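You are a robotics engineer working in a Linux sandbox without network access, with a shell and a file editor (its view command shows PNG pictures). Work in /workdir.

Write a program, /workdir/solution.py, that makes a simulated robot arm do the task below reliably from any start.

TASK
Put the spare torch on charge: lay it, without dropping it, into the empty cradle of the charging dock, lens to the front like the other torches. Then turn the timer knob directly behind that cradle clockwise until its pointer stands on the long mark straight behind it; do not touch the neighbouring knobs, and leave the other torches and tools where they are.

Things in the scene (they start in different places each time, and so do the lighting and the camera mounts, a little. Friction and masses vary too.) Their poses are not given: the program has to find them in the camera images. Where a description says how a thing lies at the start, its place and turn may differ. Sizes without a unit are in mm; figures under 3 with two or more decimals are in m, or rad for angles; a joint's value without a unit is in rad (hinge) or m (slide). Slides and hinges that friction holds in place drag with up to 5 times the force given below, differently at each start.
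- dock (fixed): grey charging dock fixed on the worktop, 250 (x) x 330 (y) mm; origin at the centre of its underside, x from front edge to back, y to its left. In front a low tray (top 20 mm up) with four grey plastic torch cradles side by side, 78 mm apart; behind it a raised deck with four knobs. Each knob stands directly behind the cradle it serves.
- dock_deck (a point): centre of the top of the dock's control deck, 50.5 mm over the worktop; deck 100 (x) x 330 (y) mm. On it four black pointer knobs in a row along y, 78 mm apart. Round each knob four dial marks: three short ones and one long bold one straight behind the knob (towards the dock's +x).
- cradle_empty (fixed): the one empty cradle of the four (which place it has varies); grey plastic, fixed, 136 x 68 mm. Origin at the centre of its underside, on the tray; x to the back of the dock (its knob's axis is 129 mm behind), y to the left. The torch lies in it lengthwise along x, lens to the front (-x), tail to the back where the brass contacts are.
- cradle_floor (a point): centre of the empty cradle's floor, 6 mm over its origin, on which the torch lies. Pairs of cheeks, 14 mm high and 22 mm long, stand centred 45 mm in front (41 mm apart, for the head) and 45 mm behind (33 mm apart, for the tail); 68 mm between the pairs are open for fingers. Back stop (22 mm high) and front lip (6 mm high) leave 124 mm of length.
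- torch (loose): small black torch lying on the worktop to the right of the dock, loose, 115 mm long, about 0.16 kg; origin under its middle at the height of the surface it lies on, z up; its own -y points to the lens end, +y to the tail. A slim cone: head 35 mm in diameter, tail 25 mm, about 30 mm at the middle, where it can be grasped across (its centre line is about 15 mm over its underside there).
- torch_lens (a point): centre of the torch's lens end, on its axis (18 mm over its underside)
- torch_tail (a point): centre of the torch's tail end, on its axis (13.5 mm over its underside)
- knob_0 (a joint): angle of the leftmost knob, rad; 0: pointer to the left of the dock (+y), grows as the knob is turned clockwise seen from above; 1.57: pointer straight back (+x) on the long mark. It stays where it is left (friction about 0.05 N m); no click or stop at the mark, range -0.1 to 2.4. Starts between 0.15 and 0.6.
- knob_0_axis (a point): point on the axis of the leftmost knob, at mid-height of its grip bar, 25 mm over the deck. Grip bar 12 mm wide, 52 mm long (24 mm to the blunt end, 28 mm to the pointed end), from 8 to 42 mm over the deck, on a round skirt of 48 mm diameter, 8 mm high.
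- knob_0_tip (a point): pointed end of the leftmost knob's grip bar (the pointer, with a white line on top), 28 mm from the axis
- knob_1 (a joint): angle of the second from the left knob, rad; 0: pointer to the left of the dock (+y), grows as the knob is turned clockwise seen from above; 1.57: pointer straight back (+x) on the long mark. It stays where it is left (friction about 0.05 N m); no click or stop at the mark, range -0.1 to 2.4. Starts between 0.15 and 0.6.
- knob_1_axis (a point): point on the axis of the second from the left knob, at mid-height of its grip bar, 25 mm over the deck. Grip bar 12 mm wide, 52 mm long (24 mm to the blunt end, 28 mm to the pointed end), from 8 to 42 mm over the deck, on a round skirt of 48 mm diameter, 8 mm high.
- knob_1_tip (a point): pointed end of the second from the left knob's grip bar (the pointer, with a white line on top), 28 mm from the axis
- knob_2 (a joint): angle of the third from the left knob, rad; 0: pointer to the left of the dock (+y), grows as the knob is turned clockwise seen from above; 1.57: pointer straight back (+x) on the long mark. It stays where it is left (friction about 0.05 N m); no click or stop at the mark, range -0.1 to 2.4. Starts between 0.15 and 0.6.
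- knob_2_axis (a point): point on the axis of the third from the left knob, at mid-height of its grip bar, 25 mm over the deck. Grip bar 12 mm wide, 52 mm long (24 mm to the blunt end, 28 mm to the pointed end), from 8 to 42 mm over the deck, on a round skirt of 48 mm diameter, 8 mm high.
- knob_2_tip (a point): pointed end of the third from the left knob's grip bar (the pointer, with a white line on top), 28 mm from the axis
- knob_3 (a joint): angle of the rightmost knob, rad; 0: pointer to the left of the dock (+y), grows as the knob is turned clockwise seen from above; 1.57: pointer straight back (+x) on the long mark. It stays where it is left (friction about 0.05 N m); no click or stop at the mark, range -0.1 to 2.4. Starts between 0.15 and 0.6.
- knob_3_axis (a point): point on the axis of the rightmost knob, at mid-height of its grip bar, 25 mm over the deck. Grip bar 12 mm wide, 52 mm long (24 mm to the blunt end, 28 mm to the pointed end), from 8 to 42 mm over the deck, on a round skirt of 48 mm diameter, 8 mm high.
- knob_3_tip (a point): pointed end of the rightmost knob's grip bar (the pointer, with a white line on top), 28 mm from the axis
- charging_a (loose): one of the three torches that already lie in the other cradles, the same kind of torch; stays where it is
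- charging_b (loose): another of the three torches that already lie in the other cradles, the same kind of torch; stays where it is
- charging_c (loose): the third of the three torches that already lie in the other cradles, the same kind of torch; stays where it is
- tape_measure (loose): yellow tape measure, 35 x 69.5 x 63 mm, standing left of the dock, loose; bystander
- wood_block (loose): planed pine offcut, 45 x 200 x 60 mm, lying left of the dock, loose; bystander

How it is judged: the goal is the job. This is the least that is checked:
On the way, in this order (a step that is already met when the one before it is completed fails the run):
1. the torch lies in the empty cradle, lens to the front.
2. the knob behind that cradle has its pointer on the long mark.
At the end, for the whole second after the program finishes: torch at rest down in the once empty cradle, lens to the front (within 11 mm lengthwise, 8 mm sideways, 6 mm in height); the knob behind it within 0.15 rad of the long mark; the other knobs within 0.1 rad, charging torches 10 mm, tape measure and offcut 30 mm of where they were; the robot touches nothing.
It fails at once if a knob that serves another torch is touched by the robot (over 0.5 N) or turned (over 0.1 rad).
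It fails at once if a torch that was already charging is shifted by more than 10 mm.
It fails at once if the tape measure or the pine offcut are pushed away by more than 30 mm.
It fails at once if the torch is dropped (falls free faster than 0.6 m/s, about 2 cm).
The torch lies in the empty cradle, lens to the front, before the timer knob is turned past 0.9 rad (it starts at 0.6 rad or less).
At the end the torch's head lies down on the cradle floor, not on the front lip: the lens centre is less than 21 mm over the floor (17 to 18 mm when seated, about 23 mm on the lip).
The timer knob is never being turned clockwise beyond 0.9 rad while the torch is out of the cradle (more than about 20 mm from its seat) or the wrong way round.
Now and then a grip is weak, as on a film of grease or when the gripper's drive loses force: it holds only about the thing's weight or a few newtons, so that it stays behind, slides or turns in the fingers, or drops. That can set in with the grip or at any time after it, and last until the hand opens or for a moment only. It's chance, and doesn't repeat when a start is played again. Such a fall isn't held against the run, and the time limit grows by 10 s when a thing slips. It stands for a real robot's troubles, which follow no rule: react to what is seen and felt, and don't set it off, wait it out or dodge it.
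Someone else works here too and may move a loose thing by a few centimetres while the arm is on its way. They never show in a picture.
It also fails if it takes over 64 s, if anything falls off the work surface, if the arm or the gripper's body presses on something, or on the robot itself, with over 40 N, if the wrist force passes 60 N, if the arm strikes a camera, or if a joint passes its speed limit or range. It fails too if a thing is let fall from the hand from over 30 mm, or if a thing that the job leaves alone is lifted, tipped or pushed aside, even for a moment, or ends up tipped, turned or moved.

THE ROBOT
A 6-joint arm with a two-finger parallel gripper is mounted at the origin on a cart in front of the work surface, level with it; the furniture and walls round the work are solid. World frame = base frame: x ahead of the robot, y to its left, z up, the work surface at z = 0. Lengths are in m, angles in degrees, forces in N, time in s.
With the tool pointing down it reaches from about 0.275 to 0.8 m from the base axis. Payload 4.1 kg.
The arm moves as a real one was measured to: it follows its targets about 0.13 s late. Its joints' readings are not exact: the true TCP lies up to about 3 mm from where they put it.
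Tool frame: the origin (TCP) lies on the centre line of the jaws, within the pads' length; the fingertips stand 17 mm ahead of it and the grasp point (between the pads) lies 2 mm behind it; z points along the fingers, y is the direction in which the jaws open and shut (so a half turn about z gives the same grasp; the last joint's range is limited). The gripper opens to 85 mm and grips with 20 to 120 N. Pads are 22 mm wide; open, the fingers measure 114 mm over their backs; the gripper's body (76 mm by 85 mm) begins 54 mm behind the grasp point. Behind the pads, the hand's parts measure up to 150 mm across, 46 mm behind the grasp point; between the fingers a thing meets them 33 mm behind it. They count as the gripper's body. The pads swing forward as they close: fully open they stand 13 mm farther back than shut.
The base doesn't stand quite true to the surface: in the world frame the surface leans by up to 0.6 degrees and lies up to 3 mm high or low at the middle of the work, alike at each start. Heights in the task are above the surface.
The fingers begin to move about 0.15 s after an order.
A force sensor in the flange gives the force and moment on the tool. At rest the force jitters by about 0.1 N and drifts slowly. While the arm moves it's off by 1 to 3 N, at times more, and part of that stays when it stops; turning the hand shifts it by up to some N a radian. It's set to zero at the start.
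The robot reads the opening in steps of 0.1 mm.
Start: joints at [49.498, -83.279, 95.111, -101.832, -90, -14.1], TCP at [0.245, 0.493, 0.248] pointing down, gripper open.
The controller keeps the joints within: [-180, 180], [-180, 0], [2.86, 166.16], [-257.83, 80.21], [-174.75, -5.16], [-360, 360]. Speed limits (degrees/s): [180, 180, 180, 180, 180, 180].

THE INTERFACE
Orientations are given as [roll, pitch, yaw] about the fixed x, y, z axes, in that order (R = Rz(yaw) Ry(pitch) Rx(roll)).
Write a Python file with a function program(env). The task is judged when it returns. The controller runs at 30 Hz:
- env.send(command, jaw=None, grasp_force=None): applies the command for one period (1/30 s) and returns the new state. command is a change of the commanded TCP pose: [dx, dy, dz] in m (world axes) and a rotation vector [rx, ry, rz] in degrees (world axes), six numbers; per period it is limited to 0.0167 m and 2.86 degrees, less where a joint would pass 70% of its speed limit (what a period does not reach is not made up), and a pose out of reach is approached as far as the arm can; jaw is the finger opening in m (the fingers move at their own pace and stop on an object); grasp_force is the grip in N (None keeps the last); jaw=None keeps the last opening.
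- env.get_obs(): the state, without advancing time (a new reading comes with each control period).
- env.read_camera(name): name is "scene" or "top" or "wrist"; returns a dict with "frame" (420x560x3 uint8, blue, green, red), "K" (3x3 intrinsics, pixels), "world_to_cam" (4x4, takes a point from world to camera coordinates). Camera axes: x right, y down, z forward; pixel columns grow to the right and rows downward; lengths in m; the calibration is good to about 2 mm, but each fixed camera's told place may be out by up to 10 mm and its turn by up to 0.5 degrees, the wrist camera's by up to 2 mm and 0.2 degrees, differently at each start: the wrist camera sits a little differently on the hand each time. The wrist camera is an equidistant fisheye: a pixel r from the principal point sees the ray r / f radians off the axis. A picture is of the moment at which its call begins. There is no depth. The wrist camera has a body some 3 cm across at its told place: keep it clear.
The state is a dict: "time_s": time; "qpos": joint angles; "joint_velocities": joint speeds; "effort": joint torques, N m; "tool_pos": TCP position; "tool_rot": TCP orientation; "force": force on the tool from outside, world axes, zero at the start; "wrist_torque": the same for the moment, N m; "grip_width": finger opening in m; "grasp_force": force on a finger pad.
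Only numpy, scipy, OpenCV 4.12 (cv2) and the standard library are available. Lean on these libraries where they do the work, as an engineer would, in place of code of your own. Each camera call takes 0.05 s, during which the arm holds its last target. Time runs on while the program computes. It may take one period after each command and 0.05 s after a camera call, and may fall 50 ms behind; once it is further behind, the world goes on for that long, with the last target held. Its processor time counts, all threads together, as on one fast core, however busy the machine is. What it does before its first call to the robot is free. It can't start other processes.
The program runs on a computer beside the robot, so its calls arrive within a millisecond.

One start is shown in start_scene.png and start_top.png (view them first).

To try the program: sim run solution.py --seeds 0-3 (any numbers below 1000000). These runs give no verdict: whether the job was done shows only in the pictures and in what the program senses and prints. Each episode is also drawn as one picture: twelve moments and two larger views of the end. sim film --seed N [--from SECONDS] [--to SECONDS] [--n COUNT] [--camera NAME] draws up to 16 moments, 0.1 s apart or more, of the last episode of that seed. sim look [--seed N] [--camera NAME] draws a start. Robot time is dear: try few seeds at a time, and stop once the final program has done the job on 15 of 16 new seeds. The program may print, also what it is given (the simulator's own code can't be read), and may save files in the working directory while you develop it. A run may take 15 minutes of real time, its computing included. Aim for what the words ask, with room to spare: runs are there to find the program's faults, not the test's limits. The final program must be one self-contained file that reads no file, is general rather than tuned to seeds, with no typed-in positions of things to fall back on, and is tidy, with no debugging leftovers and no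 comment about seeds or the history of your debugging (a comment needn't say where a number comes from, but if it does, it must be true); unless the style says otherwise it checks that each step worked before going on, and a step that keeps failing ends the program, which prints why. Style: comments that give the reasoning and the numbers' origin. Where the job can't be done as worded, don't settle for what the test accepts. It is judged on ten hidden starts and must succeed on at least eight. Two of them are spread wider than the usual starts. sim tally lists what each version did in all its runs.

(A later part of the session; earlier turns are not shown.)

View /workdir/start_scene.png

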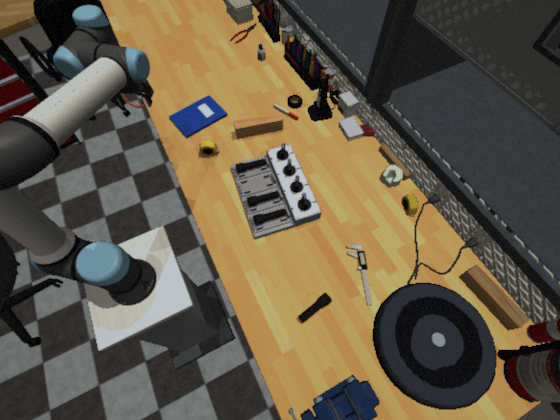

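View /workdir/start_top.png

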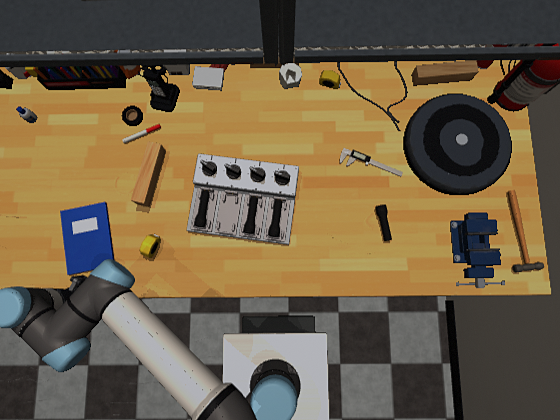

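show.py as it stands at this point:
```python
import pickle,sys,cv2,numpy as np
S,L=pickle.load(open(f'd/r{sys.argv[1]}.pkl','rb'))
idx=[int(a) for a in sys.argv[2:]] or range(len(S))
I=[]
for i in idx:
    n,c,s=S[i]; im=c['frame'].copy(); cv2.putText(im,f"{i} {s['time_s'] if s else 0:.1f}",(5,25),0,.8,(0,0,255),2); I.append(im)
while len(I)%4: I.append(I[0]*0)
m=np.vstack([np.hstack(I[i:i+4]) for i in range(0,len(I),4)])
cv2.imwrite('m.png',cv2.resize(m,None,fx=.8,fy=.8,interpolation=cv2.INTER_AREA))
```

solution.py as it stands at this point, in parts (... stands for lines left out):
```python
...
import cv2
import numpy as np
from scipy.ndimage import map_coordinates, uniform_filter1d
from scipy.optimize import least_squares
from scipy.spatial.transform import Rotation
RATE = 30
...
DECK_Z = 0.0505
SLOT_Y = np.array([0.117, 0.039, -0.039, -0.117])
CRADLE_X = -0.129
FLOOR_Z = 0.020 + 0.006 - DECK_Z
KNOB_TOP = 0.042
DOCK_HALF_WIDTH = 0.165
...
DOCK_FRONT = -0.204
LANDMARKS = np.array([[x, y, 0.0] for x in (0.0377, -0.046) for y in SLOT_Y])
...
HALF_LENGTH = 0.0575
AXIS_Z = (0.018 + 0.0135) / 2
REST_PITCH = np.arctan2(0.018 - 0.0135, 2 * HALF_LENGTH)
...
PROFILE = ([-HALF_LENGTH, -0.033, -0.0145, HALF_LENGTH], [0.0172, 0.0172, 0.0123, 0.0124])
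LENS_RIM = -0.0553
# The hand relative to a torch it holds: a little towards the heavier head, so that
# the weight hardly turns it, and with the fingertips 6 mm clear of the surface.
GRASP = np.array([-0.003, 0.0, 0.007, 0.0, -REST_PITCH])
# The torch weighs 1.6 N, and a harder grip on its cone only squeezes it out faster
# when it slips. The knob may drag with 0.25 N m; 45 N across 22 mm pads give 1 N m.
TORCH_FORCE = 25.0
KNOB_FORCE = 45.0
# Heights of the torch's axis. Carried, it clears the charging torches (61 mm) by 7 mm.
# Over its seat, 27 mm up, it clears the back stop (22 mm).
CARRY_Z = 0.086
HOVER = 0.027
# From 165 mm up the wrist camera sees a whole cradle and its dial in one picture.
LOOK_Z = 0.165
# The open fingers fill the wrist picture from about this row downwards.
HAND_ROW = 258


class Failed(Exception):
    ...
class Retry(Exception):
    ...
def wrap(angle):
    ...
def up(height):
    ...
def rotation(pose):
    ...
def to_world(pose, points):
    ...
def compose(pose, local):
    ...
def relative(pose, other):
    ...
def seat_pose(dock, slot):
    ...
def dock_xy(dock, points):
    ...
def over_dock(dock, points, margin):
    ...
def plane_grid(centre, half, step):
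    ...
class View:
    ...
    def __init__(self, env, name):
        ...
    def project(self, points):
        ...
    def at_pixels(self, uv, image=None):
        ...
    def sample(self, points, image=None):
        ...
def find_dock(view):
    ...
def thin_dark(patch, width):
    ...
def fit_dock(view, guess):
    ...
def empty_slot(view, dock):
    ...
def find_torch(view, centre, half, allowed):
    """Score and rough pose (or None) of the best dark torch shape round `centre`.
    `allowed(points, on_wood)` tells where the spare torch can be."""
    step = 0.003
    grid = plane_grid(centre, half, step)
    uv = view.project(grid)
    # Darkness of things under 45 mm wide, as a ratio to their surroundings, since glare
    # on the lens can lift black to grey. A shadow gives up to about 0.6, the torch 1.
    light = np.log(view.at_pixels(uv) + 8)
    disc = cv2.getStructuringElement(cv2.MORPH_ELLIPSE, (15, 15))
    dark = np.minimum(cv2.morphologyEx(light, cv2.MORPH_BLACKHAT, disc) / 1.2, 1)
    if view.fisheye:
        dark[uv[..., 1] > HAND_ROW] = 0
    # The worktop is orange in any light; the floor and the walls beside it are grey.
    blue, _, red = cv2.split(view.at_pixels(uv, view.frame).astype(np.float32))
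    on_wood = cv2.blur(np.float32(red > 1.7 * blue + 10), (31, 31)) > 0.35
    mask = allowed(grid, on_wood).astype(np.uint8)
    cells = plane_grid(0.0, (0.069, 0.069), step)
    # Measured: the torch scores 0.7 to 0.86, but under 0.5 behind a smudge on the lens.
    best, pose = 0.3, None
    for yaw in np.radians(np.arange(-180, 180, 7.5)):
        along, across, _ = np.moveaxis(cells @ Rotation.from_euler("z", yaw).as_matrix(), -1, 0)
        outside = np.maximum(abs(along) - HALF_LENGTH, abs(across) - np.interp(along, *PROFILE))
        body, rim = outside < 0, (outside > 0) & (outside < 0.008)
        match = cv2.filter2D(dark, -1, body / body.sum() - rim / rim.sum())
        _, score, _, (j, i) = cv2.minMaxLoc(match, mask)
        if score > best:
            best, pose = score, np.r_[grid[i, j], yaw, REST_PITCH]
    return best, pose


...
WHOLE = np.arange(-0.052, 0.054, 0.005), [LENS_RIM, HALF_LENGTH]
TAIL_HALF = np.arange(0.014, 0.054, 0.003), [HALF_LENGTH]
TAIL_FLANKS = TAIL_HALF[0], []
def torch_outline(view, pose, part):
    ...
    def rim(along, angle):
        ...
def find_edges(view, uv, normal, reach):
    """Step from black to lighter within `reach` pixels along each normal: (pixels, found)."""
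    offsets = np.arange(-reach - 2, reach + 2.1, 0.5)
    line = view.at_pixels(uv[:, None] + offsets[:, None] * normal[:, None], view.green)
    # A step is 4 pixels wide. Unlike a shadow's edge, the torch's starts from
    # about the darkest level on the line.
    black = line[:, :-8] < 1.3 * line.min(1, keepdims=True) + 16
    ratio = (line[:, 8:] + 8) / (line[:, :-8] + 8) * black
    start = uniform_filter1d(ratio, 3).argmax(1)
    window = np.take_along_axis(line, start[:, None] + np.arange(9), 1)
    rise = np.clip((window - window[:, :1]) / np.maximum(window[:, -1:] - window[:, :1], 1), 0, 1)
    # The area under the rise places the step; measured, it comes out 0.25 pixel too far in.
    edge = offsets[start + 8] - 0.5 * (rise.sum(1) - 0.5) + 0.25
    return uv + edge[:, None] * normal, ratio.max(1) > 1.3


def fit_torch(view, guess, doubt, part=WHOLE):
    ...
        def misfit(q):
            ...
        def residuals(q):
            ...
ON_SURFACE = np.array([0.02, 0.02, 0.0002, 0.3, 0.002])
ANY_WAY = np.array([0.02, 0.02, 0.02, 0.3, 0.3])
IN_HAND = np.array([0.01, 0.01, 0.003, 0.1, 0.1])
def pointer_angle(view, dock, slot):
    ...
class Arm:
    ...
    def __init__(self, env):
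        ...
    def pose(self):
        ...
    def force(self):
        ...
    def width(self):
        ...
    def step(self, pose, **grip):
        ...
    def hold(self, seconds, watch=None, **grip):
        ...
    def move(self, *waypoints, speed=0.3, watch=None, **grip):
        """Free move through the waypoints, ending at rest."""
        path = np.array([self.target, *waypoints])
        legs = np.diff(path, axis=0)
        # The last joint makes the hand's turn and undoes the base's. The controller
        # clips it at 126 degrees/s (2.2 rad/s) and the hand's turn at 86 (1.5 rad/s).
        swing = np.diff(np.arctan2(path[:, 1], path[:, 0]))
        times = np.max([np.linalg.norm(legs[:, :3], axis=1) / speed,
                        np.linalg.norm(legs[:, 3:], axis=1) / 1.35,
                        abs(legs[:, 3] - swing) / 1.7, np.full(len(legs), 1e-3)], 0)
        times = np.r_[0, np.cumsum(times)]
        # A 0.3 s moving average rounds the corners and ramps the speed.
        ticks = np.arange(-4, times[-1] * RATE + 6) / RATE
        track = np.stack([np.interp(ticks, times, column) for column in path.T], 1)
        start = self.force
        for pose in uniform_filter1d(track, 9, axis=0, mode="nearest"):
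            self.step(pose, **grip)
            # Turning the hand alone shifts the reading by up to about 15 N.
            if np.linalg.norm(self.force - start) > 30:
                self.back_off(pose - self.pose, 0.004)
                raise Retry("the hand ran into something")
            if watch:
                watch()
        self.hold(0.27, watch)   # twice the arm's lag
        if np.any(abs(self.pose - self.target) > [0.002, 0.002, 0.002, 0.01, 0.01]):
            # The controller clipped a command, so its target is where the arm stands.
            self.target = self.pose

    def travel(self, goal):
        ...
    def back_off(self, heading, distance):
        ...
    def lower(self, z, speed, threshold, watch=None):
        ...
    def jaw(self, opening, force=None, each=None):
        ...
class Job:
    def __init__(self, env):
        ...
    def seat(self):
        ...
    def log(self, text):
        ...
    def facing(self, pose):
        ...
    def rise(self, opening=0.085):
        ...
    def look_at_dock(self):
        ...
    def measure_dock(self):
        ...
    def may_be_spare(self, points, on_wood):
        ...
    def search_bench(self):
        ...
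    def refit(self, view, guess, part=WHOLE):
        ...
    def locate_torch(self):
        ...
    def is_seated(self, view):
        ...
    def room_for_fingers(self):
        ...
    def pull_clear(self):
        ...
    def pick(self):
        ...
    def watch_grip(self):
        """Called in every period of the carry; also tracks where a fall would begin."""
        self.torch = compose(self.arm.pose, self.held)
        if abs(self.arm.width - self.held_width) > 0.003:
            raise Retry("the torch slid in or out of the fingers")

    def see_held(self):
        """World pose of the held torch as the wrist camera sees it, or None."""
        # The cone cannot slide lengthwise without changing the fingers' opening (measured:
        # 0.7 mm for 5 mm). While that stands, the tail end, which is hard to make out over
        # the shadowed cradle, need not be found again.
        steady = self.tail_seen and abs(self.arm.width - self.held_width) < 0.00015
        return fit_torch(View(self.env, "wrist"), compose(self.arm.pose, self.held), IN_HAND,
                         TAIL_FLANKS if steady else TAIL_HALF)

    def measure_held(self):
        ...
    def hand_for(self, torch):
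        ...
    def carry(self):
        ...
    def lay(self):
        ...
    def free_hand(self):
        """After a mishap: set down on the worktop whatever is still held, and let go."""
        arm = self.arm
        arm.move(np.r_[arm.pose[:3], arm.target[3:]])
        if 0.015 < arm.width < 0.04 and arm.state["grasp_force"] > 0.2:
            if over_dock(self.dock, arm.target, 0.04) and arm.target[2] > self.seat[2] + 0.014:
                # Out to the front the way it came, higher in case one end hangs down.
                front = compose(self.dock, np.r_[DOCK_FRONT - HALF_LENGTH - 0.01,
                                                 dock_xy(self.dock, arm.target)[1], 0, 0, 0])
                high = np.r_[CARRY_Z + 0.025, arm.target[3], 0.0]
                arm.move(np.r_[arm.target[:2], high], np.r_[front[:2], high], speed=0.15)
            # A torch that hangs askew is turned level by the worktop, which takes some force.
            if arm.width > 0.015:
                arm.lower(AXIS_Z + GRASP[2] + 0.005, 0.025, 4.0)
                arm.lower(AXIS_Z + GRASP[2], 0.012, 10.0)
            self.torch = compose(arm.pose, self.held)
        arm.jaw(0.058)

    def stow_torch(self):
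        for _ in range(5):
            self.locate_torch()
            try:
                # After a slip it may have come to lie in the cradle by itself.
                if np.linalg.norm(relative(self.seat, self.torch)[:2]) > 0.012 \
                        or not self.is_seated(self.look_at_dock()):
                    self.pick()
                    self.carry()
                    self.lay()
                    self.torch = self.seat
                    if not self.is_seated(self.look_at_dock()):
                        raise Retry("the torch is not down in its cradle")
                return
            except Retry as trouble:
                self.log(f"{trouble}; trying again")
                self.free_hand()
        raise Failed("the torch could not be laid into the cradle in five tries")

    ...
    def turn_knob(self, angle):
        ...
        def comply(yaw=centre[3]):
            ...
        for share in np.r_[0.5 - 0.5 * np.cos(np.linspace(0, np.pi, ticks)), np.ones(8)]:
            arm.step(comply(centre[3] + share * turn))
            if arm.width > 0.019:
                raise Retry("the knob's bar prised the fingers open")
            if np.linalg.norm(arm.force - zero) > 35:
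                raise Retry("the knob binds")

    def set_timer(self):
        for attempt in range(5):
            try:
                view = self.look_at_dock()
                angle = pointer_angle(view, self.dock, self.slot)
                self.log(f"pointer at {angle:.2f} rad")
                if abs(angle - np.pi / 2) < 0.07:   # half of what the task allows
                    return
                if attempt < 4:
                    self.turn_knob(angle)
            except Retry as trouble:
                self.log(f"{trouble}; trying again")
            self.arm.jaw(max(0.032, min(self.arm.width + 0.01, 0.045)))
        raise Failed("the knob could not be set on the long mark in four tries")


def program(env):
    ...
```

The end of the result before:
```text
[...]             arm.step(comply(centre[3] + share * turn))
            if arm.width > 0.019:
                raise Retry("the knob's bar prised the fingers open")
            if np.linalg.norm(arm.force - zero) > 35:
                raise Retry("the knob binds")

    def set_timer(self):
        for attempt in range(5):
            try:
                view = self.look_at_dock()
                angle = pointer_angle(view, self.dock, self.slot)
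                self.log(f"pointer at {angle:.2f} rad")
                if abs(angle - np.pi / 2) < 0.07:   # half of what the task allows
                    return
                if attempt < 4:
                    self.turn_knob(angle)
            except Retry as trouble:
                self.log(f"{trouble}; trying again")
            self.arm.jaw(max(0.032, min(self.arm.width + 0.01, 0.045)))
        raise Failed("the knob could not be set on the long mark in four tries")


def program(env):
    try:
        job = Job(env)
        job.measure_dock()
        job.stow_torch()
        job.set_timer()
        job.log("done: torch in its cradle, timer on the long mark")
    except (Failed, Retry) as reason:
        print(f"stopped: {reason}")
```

```bash
cd /workdir; python3 - <<'E'
s=open('solution.py').read()
def rep(a,b):
    global s
    assert s.count(a)==1,a
    s=s.replace(a,b)
rep("(61 mm) by 7 mm","(61 mm) by 9 mm")
rep("# Turning the hand alone shifts the reading by up to about 15 N.","# Well above the 12 N by which turning the hand was measured to shift the reading.")
rep('''                if np.linalg.norm(relative(self.seat, self.torch)[:2]) > 0.012 \\
                        or not self.is_seated(self.look_at_dock()):
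                    self.pick()
                    self.carry()
                    self.lay()
                    self.torch = self.seat
                    if not self.is_seated(self.look_at_dock()):
                        raise Retry("the torch is not down in its cradle")
                return
''','''                near_seat = np.linalg.norm(relative(self.seat, self.torch)[:2]) < 0.012
                if near_seat and self.is_seated(self.look_at_dock()):
                    return
                self.pick()
                self.carry()
                self.lay()
                if self.is_seated(self.look_at_dock()):
                    return
                raise Retry("the torch is not down in its cradle")
''')
rep("    def stow_torch(self):\n",'    def stow_torch(self):\n        """Returns only once the torch has been seen in its seat with the hand away."""\n')
rep("    def set_timer(self):\n",'    def set_timer(self):\n        """Returns only once the pointer has been seen on the mark with the hand away."""\n')
open('solution.py','w').write(s)
E
sim run solution.py --seeds 100-107
```

```text
seed 100: ran (27.38 s, 0.25 s of it while the program computed)
  peaks (forces smoothed over 0.04 s; joint_speed as a share of its limit): {'wrist_N': 19.18, 'joint_speed': 0.42}
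  printed:
      2.6 s  dock measured; cradle 2 from the left is empty
      8.4 s  torch gripped
     15.4 s  contact +2.3 mm from the seat's height
     17.6 s  torch lies -2.5 mm along, -0.1 mm across its seat
     17.6 s  pointer at 0.43 rad
     26.0 s  pointer at 1.55 rad
     26.0 s  done: torch in its cradle, timer on the long mark
seed 101: ran (28.42 s, 0.35 s of it while the program computed)
  peaks (forces smoothed over 0.04 s; joint_speed as a share of its limit): {'wrist_N': 17.36, 'joint_speed': 0.53}
  printed:
      2.7 s  dock measured; cradle 2 from the left is empty
      8.4 s  torch gripped
     16.1 s  contact +1.5 mm from the seat's height
     18.2 s  torch lies -0.1 mm along, -0.0 mm across its seat
     18.3 s  pointer at 0.24 rad
     27.1 s  pointer at 1.56 rad
     27.1 s  done: torch in its cradle, timer on the long mark
seed 102: ran (27.03 s, 0.23 s of it while the program computed)
  peaks (forces smoothed over 0.04 s; joint_speed as a share of its limit): {'wrist_N': 11.77, 'joint_speed': 0.41}; upsets: ['torch was moved 26 mm at 3.5 s']
  printed:
      2.8 s  dock measured; cradle 3 from the left is empty
      8.1 s  torch gripped
     15.2 s  contact +2.1 mm from the seat's height
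     17.3 s  torch lies +0.3 mm along, -0.4 mm across its seat
     17.4 s  pointer at 0.45 rad
     25.7 s  pointer at 1.54 rad
     25.7 s  done: torch in its cradle, timer on the long mark
seed 103: ran (35.23 s, 0.27 s of it while the program computed)
  peaks (forces smoothed over 0.04 s; joint_speed as a share of its limit): {'wrist_N': 14.35, 'joint_speed': 0.41}; upsets: ['torch was moved 18 mm at 3.5 s']
  printed:
      2.6 s  dock measured; cradle 3 from the left is empty
      8.6 s  torch gripped
     15.8 s  contact +1.8 mm from the seat's height
     19.3 s  contact +2.0 mm from the seat's height
     22.9 s  contact +1.5 mm from the seat's height
     25.0 s  torch lies +1.0 mm along, -0.4 mm across its seat
     25.1 s  pointer at 0.23 rad
     33.9 s  pointer at 1.56 rad
     33.9 s  done: torch in its cradle, timer on the long mark
seed 104: ran (28.75 s, 0.25 s of it while the program computed)
  peaks (forces smoothed over 0.04 s; joint_speed as a share of its limit): {'wrist_N': 16.95, 'joint_speed': 0.53}
  printed:
      2.3 s  dock measured; cradle 0 from the left is empty
      8.3 s  torch gripped
     16.6 s  contact +1.9 mm from the seat's height
     18.7 s  torch lies -2.7 mm along, -0.2 mm across its seat
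     18.8 s  pointer at 0.32 rad
     27.4 s  pointer at 1.57 rad
     27.4 s  done: torch in its cradle, timer on the long mark
seed 105: ran (28.32 s, 0.28 s of it while the program computed)
  peaks (forces smoothed over 0.04 s; joint_speed as a share of its limit): {'wrist_N': 8.45, 'joint_speed': 0.43}; upsets: ['torch was moved 29 mm at 3.4 s']
  printed:
      2.4 s  dock measured; cradle 0 from the left is empty
      7.9 s  torch gripped
     15.9 s  contact +0.2 mm from the seat's height
     18.1 s  torch lies +0.1 mm along, -0.3 mm across its seat
     18.1 s  pointer at 0.22 rad
     27.0 s  pointer at 1.57 rad
     27.0 s  done: torch in its cradle, timer on the long mark
seed 106: ran (28.05 s, 0.25 s of it while the program computed)
  peaks (forces smoothed over 0.04 s; joint_speed as a share of its limit): {'wrist_N': 16.53, 'joint_speed': 0.53}
  printed:
      2.6 s  dock measured; cradle 3 from the left is empty
      8.7 s  torch gripped
     15.9 s  contact +3.6 mm from the seat's height
     18.0 s  torch lies -3.2 mm along, +0.5 mm across its seat
     18.1 s  pointer at 0.33 rad
     26.7 s  pointer at 1.56 rad
     26.7 s  done: torch in its cradle, timer on the long mark
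seed 107: ran (26.65 s, 0.25 s of it while the program computed)
  peaks (forces smoothed over 0.04 s; joint_speed as a share of its limit): {'wrist_N': 10.36, 'joint_speed': 0.52}
  printed:
      2.7 s  dock measured; cradle 2 from the left is empty
      7.8 s  torch gripped
     14.6 s  contact +1.3 mm from the seat's height
     16.8 s  torch lies +0.4 mm along, +0.1 mm across its seat
     16.9 s  pointer at 0.39 rad
     25.3 s  pointer at 1.57 rad
     25.3 s  done: torch in its cradle, timer on the long mark
seed 100 drawn, picture: /workdir/pics/film_35_100.png
seed 101 drawn, picture: /workdir/pics/film_35_101.png
seed 102 drawn, picture: /workdir/pics/film_35_102.png
seed 103 drawn, picture: /workdir/pics/film_35_103.png
seed 104 drawn, picture: /workdir/pics/film_35_104.png
seed 105 drawn, picture: /workdir/pics/film_35_105.png
seed 106 drawn, picture: /workdir/pics/film_35_106.png
seed 107 drawn, picture: /workdir/pics/film_35_107.png
8 run
```

```bash
cd /workdir; cat > off8.py <<'E'
from solution import *
import pickle,glob
np.set_printoptions(precision=1,suppress=True,linewidth=190)
class E:
    def __init__(s,c): s.c=c
    def read_camera(s,n): return s.c
H=np.array([.0027,.001,-.007,0,REST_PITCH])
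for f in sorted(glob.glob('d/r*.pkl'))[2:]:
    S,L=pickle.load(open(f,'rb')); o=[]
    for n,c,s in S:
        if s and .027<s['grip_width']<.034 and s['grasp_force']>10:
            v=View(E(c),n); hand=np.r_[s['tool_pos'],np.radians(s['tool_rot'][[2,1]])]
            t=fit_torch(v,compose(hand,H),IN_HAND,TAIL_HALF)
            if t is None: o.append('tail?'); continue
            u=fit_torch(v,t,IN_HAND,TAIL_FLANKS); o.append('none' if u is None else round(relative(t,u)[0]*1e3,1))
    print(f,*o)
E
python3 off8.py
```

```text
d/r004.pkl -0.3 0.5 -0.0
d/r005.pkl 0.0 0.2 -0.7
d/r006.pkl 0.1 1.1 0.5
d/r007.pkl -0.0 0.2 -0.0
d/r008.pkl 0.1 -0.4 0.1
d/r009.pkl 0.3 0.5 1.7
d/r010.pkl 1.0 0.4 -0.0
d/r011.pkl 0.7 1.4 0.6 -0.9 0.2 0.3
d/r012.pkl 0.4 0.1 1.0
d/r013.pkl 0.4 0.4 1.8
d/r014.pkl -0.2 -0.5 0.1 0.6 1.0
d/r015.pkl 0.5 0.3
d/r016.pkl -0.5 0.4 0.5 0.1
d/r017.pkl 0.1 0.1 -0.5 0.5 -0.0 0.6
d/r018.pkl 0.9 1.8 1.6 1.1 1.4
d/r019.pkl -0.0 0.7 0.8 0.9 1.0 0.8
d/r020.pkl 0.5
d/r021.pkl 1.2 0.6 1.7 0.8
d/r022.pkl 3.3 0.7 0.7 0.7 0.8
d/r023.pkl 1.3 1.1 1.2 1.3
d/r024.pkl 0.2 0.3 0.2 0.5
d/r025.pkl
d/r026.pkl 0.3 0.2 0.1 0.1 0.1 0.1
```

```bash
cd /workdir; python3 - <<'E'
s=open('solution.py').read()
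a='''        return fit_torch(View(self.env, "wrist"), compose(self.arm.pose, self.held), IN_HAND,
                         TAIL_FLANKS if steady else TAIL_HALF)
'''
assert a in s
s=s.replace(a,'''        guess = compose(self.arm.pose, self.held)
        torch = fit_torch(View(self.env, "wrist"), guess, IN_HAND, TAIL_FLANKS if steady else TAIL_HALF)
        if steady and torch is not None:
            # The flanks say nothing about the lengthwise place: keep the known one.
            torch[:3] = to_world(torch, [relative(torch, guess)[0], 0.0, 0.0])
        return torch
''')
open('solution.py','w').write(s)
E
sim run solution.py --seeds 200-207 | grep -v "drawn\|dock measured\|gripped"
```

```text
seed 200: ran (27.14 s, 0.31 s of it while the program computed)
  peaks (forces smoothed over 0.04 s; joint_speed as a share of its limit): {'wrist_N': 14.26, 'joint_speed': 0.54}
  printed:
     15.1 s  contact +1.1 mm from the seat's height
     17.3 s  torch lies +0.5 mm along, -0.1 mm across its seat
     17.3 s  pointer at 0.40 rad
     25.8 s  pointer at 1.57 rad
     25.8 s  done: torch in its cradle, timer on the long mark
seed 201: ran (28.84 s, 0.28 s of it while the program computed)
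  peaks (forces smoothed over 0.04 s; joint_speed as a share of its limit): {'wrist_N': 13.07, 'joint_speed': 0.55}
  printed:
     16.5 s  contact +0.8 mm from the seat's height
     18.7 s  torch lies +0.2 mm along, -0.3 mm across its seat
     18.8 s  pointer at 0.26 rad
     27.5 s  pointer at 1.57 rad
     27.5 s  done: torch in its cradle, timer on the long mark
seed 202: ran (28.52 s, 0.28 s of it while the program computed)
  peaks (forces smoothed over 0.04 s; joint_speed as a share of its limit): {'wrist_N': 29.52, 'joint_speed': 0.4}
  printed:
     16.9 s  contact +2.0 mm from the seat's height
     19.0 s  torch lies +0.4 mm along, -0.6 mm across its seat
     19.1 s  pointer at 0.57 rad
     27.2 s  pointer at 1.56 rad
     27.2 s  done: torch in its cradle, timer on the long mark
seed 203: ran (9.92 s, 0.4 s of it while the program computed)
  peaks (forces smoothed over 0.04 s; joint_speed as a share of its limit): {'wrist_N': 51.93, 'joint_speed': 0.25}; upsets: ['torch was moved 23 mm at 3.4 s']
  printed:
      8.2 s  the torch slid in or out of the fingers; trying again
    stopped: the hand ran into something
seed 204: ran (28.02 s, 0.23 s of it while the program computed)
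  peaks (forces smoothed over 0.04 s; joint_speed as a share of its limit): {'wrist_N': 15.81, 'joint_speed': 0.42}
  printed:
     15.9 s  contact +1.3 mm from the seat's height
     18.0 s  torch lies -0.2 mm along, -0.3 mm across its seat
     18.1 s  pointer at 0.35 rad
     26.7 s  pointer at 1.56 rad
     26.7 s  done: torch in its cradle, timer on the long mark
seed 205: ran (27.22 s, 0.33 s of it while the program computed)
  peaks (forces smoothed over 0.04 s; joint_speed as a share of its limit): {'wrist_N': 10.05, 'joint_speed': 0.52}; upsets: ['torch was moved 21 mm at 3.4 s']
  printed:
     15.6 s  contact +0.6 mm from the seat's height
     17.8 s  torch lies +0.1 mm along, -0.5 mm across its seat
     17.9 s  pointer at 0.59 rad
     25.9 s  pointer at 1.56 rad
     25.9 s  done: torch in its cradle, timer on the long mark
seed 206: ran (21.36 s, 0.57 s of it while the program computed)
  peaks (forces smoothed over 0.04 s; joint_speed as a share of its limit): {'wrist_N': 1.65, 'joint_speed': 0.44}; upsets: ['torch was moved 22 mm at 3.4 s']
  printed:
    stopped: the torch cannot be found with the wrist camera
seed 207: ran (28.93 s, 0.27 s of it while the program computed)
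  peaks (forces smoothed over 0.04 s; joint_speed as a share of its limit): {'wrist_N': 7.67, 'joint_speed': 0.53}; upsets: ['torch was moved 16 mm at 2.2 s']
  printed:
     17.2 s  contact +0.1 mm from the seat's height
     19.3 s  torch lies +0.2 mm along, -0.5 mm across its seat
     19.4 s  pointer at 0.50 rad
     27.6 s  pointer at 1.57 rad
     27.6 s  done: torch in its cradle, timer on the long mark
8 run
```

```bash
cd /workdir; sim film --seed 203 --from 7.2 --to 8.9 --n 16 --camera wrist; cat solution.py tail.py > dev.py; sim run dev.py --seeds 206; python3 show.py $(ls d | tail -1 | cut -c2-4)
```

View /workdir/m.png

```text
picture: /workdir/pics/part_1_203.png
seed 206: ran (26.29 s, 0.23 s of it while the program computed)
  peaks (forces smoothed over 0.04 s; joint_speed as a share of its limit): {'wrist_N': 12.04, 'joint_speed': 0.4}; upsets: ['torch was moved 22 mm at 3.4 s']
  printed:
      2.8 s  dock measured; cradle 3 from the left is empty
      7.8 s  torch gripped
        held [ 2.8  1.3 -6.9 -5.8 74.9]
        held [ 2.8  1.3 -7.1 -6.4 72.4]
        held [ 2.8  1.3 -7.3 -8.9 50.1]
     14.6 s  contact +1.3 mm from the seat's height
     16.7 s  torch lies +0.3 mm along, -0.4 mm across its seat
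     16.8 s  pointer at 0.53 rad
     24.9 s  pointer at 1.56 rad
     24.9 s  done: torch in its cradle, timer on the long mark
    /workdir/d/r027.pkl
seed 206 drawn, picture: /workdir/pics/film_44_206.png
1 run
```

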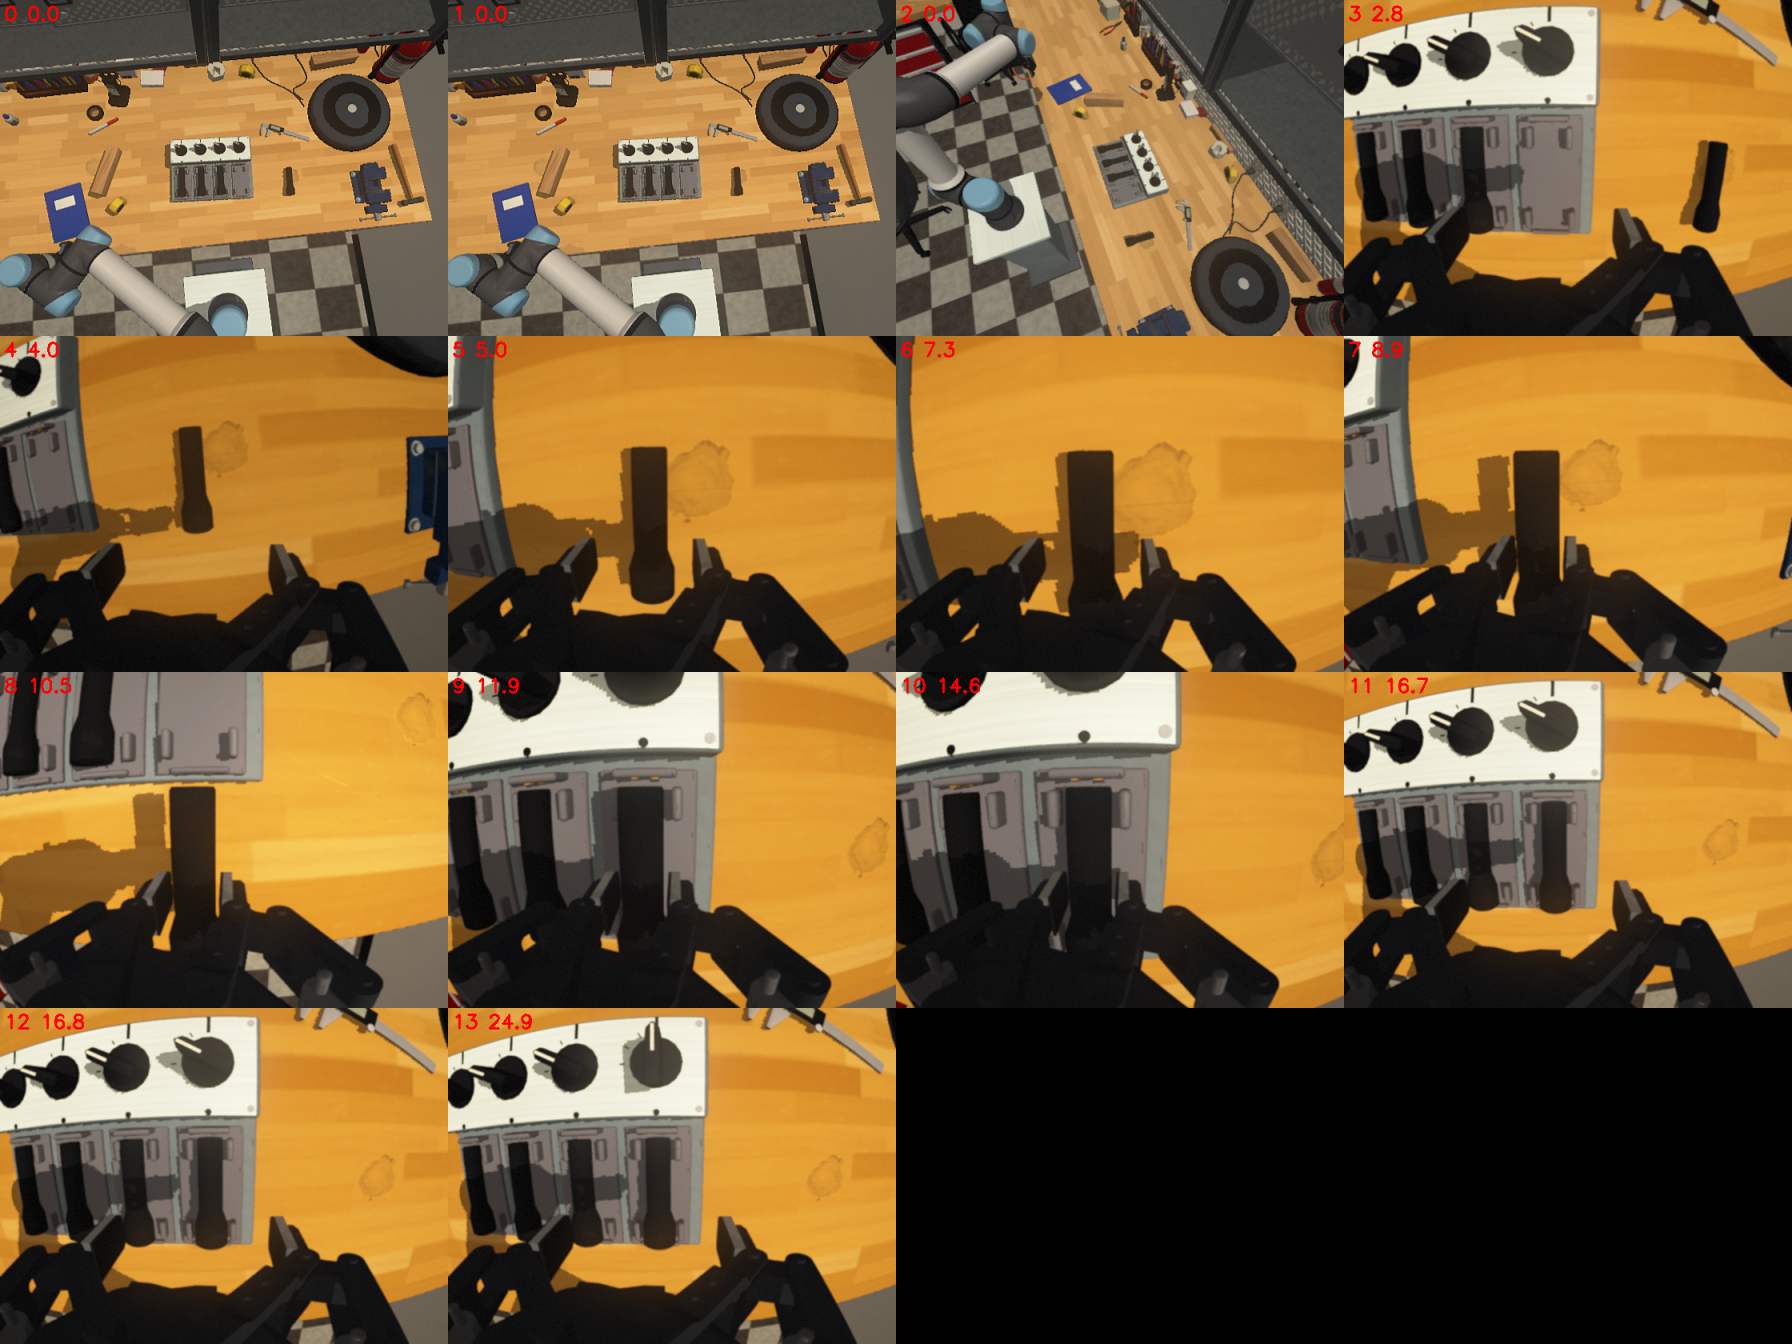

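View /workdir/pics/part_1_203.png

```bash
cd /workdir; ls pics | grep -E "_20[36]"; cp $(ls pics/film_*_206.png | head -1) m.png; cp $(ls pics/film_*_203.png | head -1) m2.png
```

View /workdir/m.png

View /workdir/m2.png

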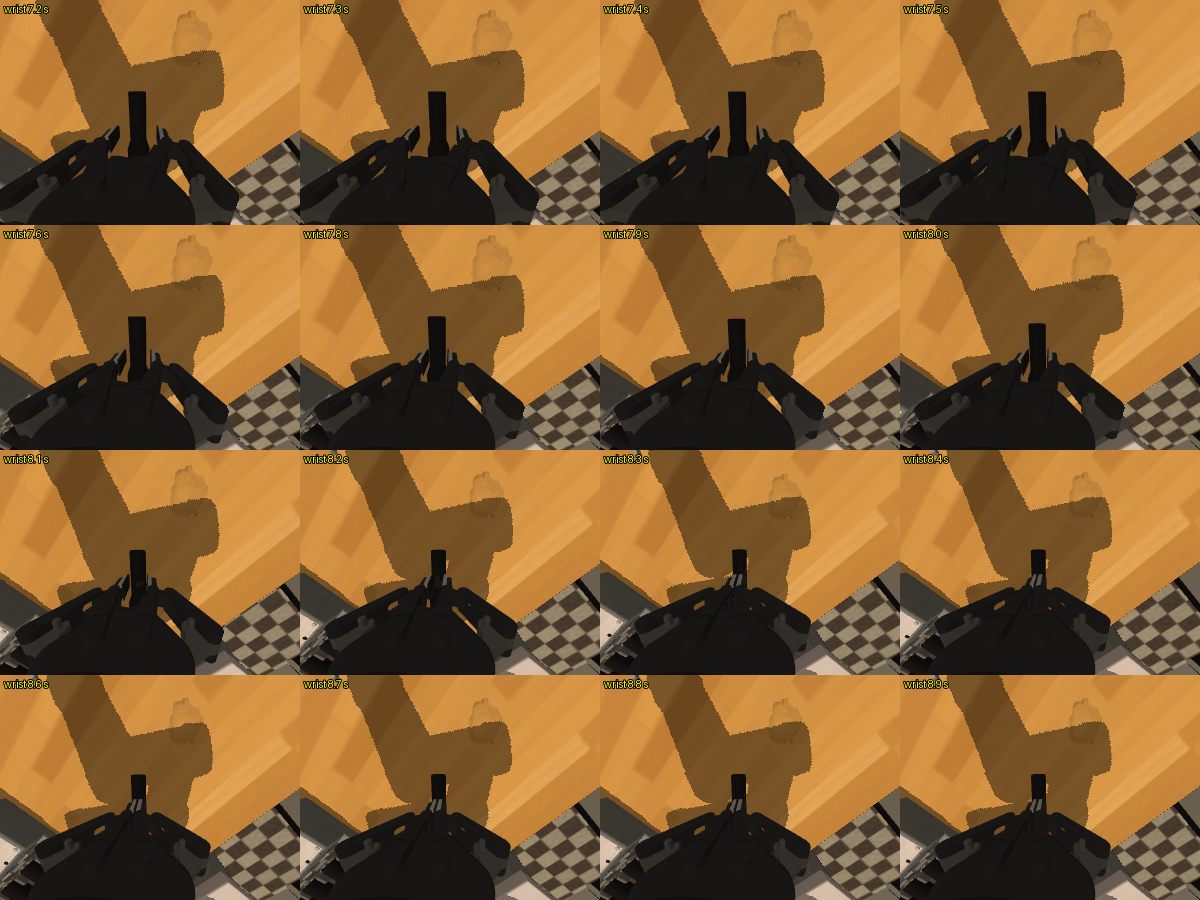

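```text
film_43_203.png
film_43_206.png
film_44_206.png
part_1_203.png
```

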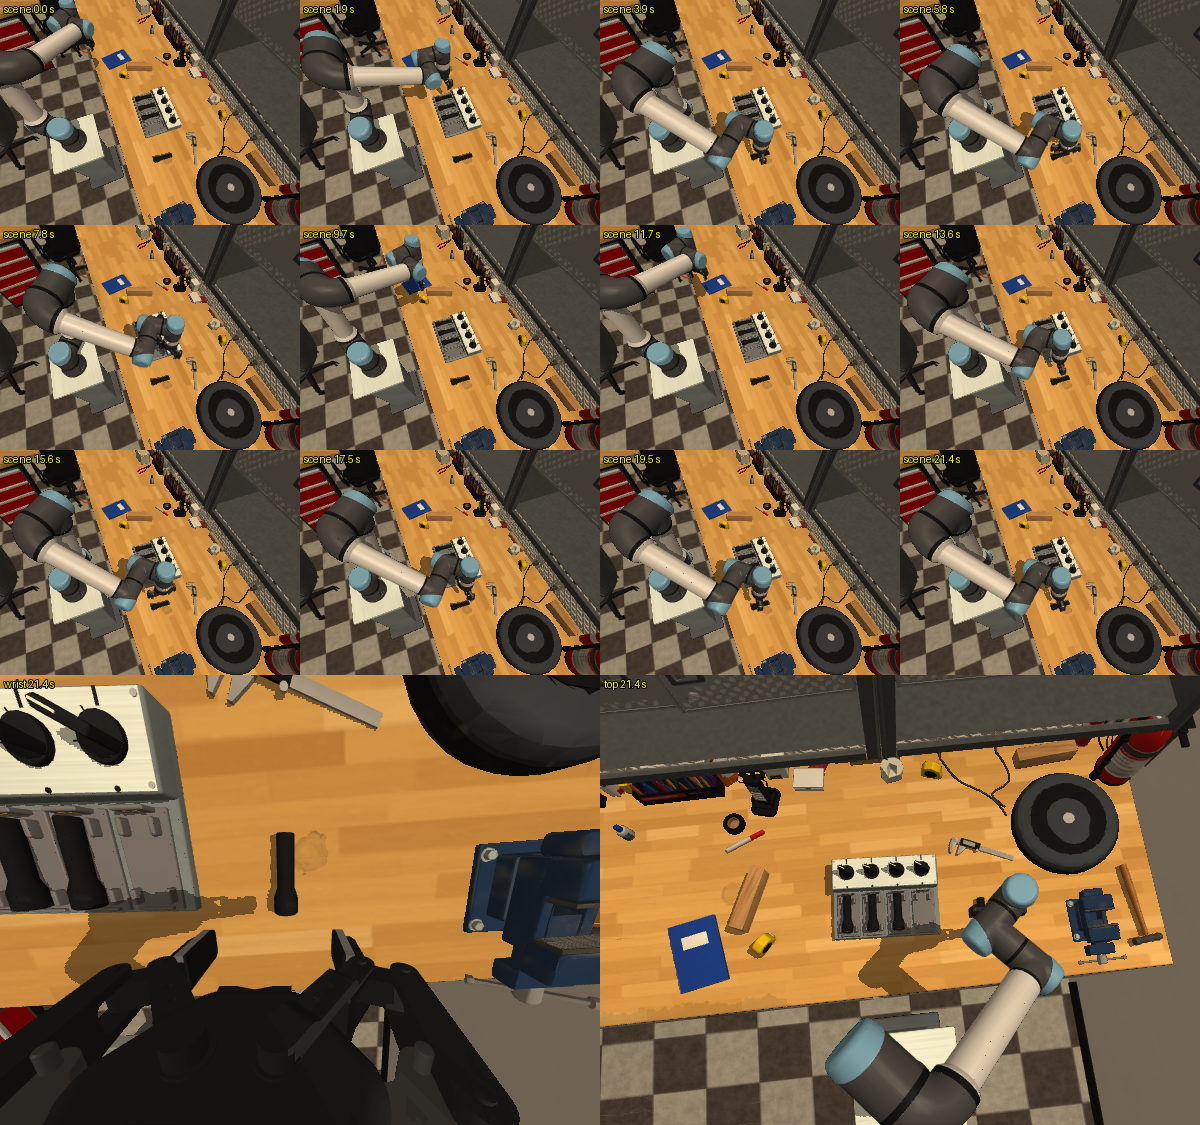

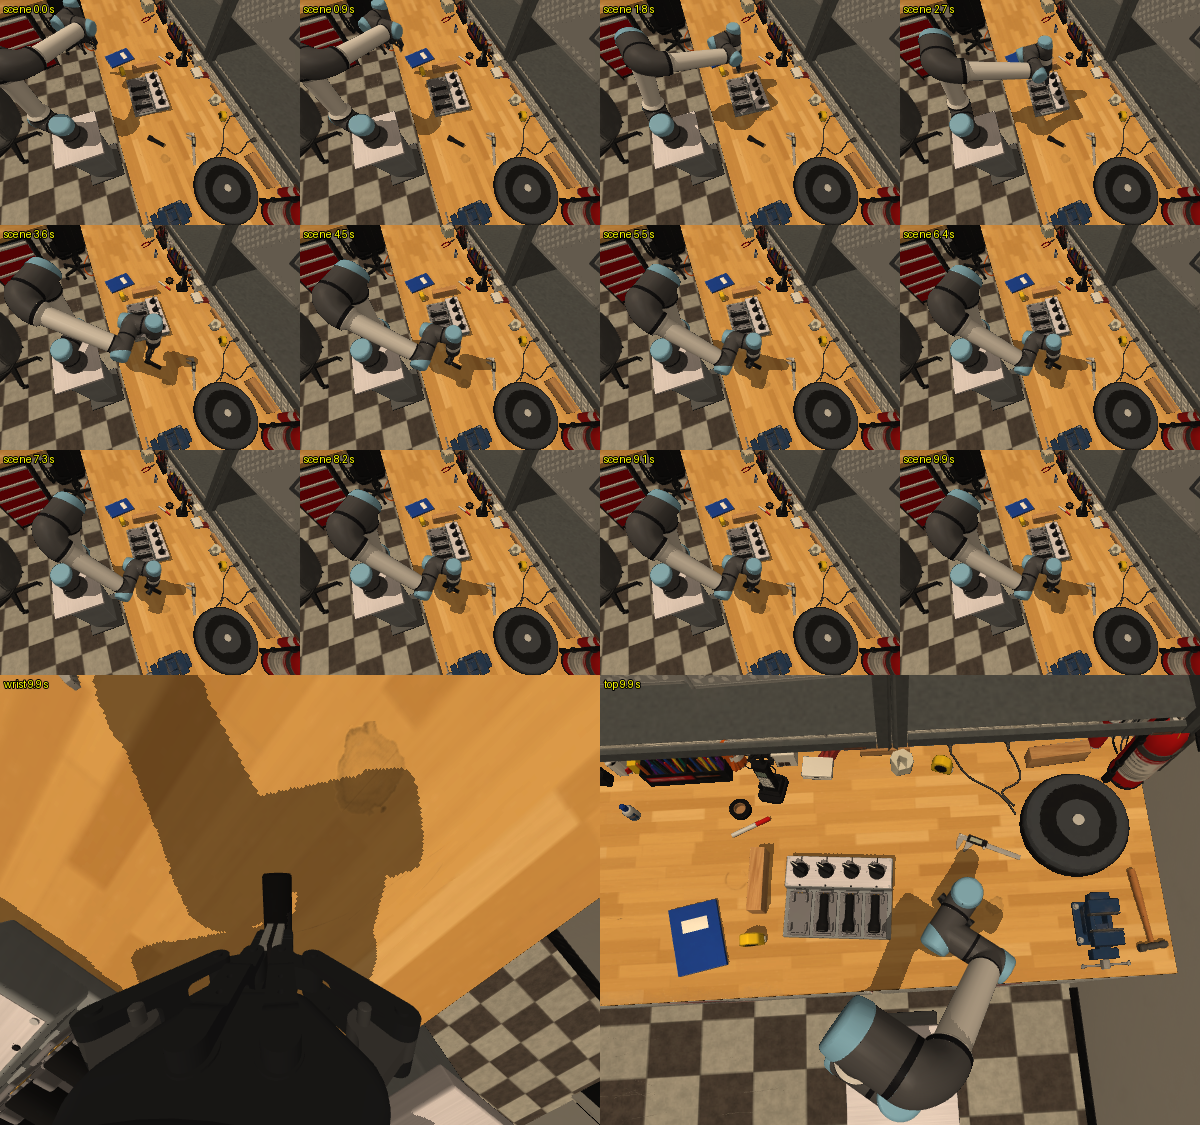

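```bash
cd /workdir; cp solution.py old.py; python3 - <<'E'
s=open('solution.py').read()
def rep(a,b):
    global s
    assert s.count(a)==1,a
    s=s.replace(a,b)
rep('''            raise Retry("the torch slid in or out of the fingers")''','''            # Fingers closing over a torch that lies under them would wedge it down: rise at once.
            self.arm.step(self.arm.target + up(0.012))
            raise Retry("the torch slid in or out of the fingers")''')
rep('''        arm.move(np.r_[arm.pose[:3], arm.target[3:]])
''','''        arm.hold(0.4)   # until arm and fingers have come to rest
''')
rep('''# Over its seat, 27 mm up, it clears the back stop (22 mm).''','''# Waiting 32 mm over its seat, it clears the back stop (22 mm), and should it fall,
# the fingers close above it.''')
rep("HOVER = 0.027","HOVER = 0.032")
rep('''    # A step is 4 pixels wide. Unlike a shadow's edge, the torch's starts from
    # about the darkest level on the line.
    black = line[:, :-8] < 1.3 * line.min(1, keepdims=True) + 16
    ratio = (line[:, 8:] + 8) / (line[:, :-8] + 8) * black
''','''    # A smudge on the lens adds light; counting from the darkest level takes that off.
    # By ratio, the torch's edge (4 pixels wide) then outdoes that of a shadow.
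    line = line - line.min(1, keepdims=True) + 15
    ratio = line[:, 8:] / line[:, :-8] * (line[:, :-8] < 50)
''')
rep("ratio.max(1) > 1.3","ratio.max(1) > 1.6")
rep('''    # Darkness of things under 45 mm wide, as a ratio to their surroundings, since glare
    # on the lens can lift black to grey. A shadow gives up to about 0.6, the torch 1.
    light = np.log(view.at_pixels(uv) + 8)
    disc = cv2.getStructuringElement(cv2.MORPH_ELLIPSE, (15, 15))
    dark = np.minimum(cv2.morphologyEx(light, cv2.MORPH_BLACKHAT, disc) / 1.2, 1)
''','''    # A smudge on the lens can lift black to grey, so darkness is judged locally: a thing
    # under 45 mm wide, well below its surroundings, and (unlike its own shadow) near the
    # darkest level there.
    light = view.at_pixels(uv) + 8
    disc = cv2.getStructuringElement(cv2.MORPH_ELLIPSE, (15, 15))
    around = cv2.morphologyEx(light, cv2.MORPH_CLOSE, disc)
    darkest = cv2.erode(cv2.blur(light, (3, 3)), disc)
    dark = (np.clip(np.log(around / light), 0, 1)
            * np.clip(1.6 - 3 * (light - darkest) / np.maximum(around - darkest, 1), 0, 1))
''')
open('solution.py','w').write(s)
E
cat > bench.py <<'E'
import old,solution as new,pickle,glob,cv2,numpy as np,sys
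from multiprocessing import Pool
cv2.setNumThreads(1)
class E:
    def __init__(s,c): s.c=c
    def read_camera(s,n): return s.c
def smudge(c,uv,rng,amax):
    im=c['frame'].astype(np.float32); y,x=np.mgrid[:420,:560]; ce=uv+rng.normal(0,25,2); sg=rng.uniform(30,90)
    a=(amax*np.exp(-((x-ce[0])**2+(y-ce[1])**2)/2/sg**2))[...,None]
    return dict(c,frame=np.clip((1-a)*im+a*cv2.GaussianBlur(im,(0,0),22)+rng.normal(0,1.5,im.shape),0,255).astype(np.uint8))
def one(f):
    rng=np.random.default_rng(1); S,L=pickle.load(open(f,'rb')); R=[]
    W=[s for s in S if s[0]=='wrist']
    if len(W)<4: return R
    real=f[-7:-4] in('027','023','024','002','006','018')
    v=old.View(E(S[0][1]),'top'); d=old.find_dock(v); k=old.empty_slot(v,d); d=old.fit_dock(old.View(E(W[0][1]),'wrist'),d)
    def job(m): j=m.Job.__new__(m.Job); j.dock=d; j.slot=k; return j
    jn=job(new); w=new.View(E(W[1][1]),'wrist'); c0=np.r_[W[1][2]['tool_pos'][:2],new.AXIS_Z]
    g=new.find_torch(w,c0,(.2,.2),jn.may_be_spare)[1]; t=None if g is None else jn.refit(w,g)
    if t is None: print(f,'no truth'); return R
    for A in ([0,.1] if real else [0,.3,.4,.4]):
      cs={'top':smudge(S[0][1],v.project(t[:3]),rng,A),'w':smudge(W[1][1],w.project(t[:3]),rng,A)}
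      hs=[]
      for n,c,s in W:
        if .027<s['grip_width']<.034 and s['grasp_force']>10: hs.append((c,smudge(c,np.array([245,170]),rng,A),np.r_[s['tool_pos'],np.radians(s['tool_rot'][[2,1]])]))
      for m in (old,new):
        j=job(m); N=m.__name__
        b,g=m.find_torch(m.View(E(cs['top']),'top'),np.r_[m.to_world(d,[-.129,-.25,0])[:2],m.AXIS_Z],(.3,.48),j.may_be_spare)
        ok=g is not None and np.linalg.norm(g[:2]-t[:2])<.06; R+=[(N,'top',A,ok),(N,'topdir',A,ok and abs(m.wrap(g[3]-t[3]))<.7)]
        if A==0: R.append((N,'topscore',A,b))
        V=m.View(E(cs['w']),'wrist'); b,g=m.find_torch(V,c0,(.2,.2),j.may_be_spare)
        R.append((N,'wdir',A,g is not None and abs(m.wrap(g[3]-t[3]))<.3)); R.append((N,'wscore',A,b))
        p=None if g is None else j.refit(V,g); R.append((N,'wfit',A,p is not None and np.linalg.norm(p[:2]-t[:2])<.002))
        if A==0 and g is not None: R.append((N,'flipped accepted',A,j.refit(V,t+[0,0,0,np.pi,0]) is not None))
        for i,(c,cz,hand) in enumerate(hs[:4]):
            gs=m.compose(hand,np.array([.0027,.001,-.007,0,.039])); tr=old.fit_torch(old.View(E(c),'wrist'),gs,old.IN_HAND,old.TAIL_HALF)
            if tr is None: continue
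            p=m.fit_torch(m.View(E(cz),'wrist'),gs,m.IN_HAND,m.TAIL_HALF)
            R.append((N,'held%d'%min(i//2*2,2),A,p is not None and np.linalg.norm(p[:2]-tr[:2])<.0015 and abs(p[2]-tr[2])<.003 and abs(p[4]-tr[4])<.06))
        c=W[-1][1]
        if np.linalg.norm(W[-1][2]['tool_pos']-W[0][2]['tool_pos'])<.03:
            V=m.View(E(smudge(c,np.array([262,170]),np.random.default_rng(int(A*100)),A)),'wrist'); p=m.fit_torch(V,m.seat_pose(d,k),np.array([.01,.01,.002,.1,.02]))
            R.append((N,'seat',A,p is not None and abs(m.relative(m.seat_pose(d,k),p)[0])<.004))
      V=new.View(E(smudge(W[0][1],np.array([262,70]),rng,A)),'wrist'); p=new.fit_dock(V,d+[.01,-.01,0,.02,0]); R.append(('solution','dock',A,p is not None and np.linalg.norm(p[:3]-d[:3])<.001))
      try: a=abs(new.pointer_angle(V,d,k)-new.pointer_angle(new.View(E(W[0][1]),'wrist'),d,k))<.04
      except Exception: a=False
      R.append(('solution','pointer',A,a))
    return R
R=sum(Pool(4).map(one,sorted(glob.glob('d/r*.pkl'))[2:]),[])
for key in sorted({r[1] for r in R}):
    print(key.ljust(17),*[N+' '+' '.join(f'{np.mean(x):.2f}' for A in (0,.1,.3,.4) if (x:=[r[3] for r in R if r[:3]==(N,key,A)]))+'  |' for N in('old','solution')])
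E
OMP_NUM_THREADS=1 python3 bench.py
```

```text
dock              old   | solution 1.00 1.00 1.00 1.00  |
flipped accepted  old 0.04  | solution 0.00  |
held0             old 1.00 1.00 1.00 1.00  | solution 1.00 1.00 1.00 1.00  |
held2             old 1.00 1.00 0.96 0.96  | solution 0.97 1.00 0.96 0.98  |
pointer           old   | solution 1.00 1.00 1.00 1.00  |
seat              old 1.00 1.00 1.00 1.00  | solution 1.00 1.00 1.00 1.00  |
top               old 0.96 1.00 0.94 0.94  | solution 1.00 1.00 0.94 0.94  |
topdir            old 0.91 0.80 0.94 0.94  | solution 1.00 1.00 0.94 0.94  |
topscore          old 0.75  | solution 0.84  |
wdir              old 1.00 1.00 1.00 1.00  | solution 1.00 1.00 1.00 1.00  |
wfit              old 1.00 1.00 1.00 1.00  | solution 1.00 1.00 1.00 1.00  |
wscore            old 0.80 0.76 0.76 0.72  | solution 0.87 0.85 0.85 0.83  |
```

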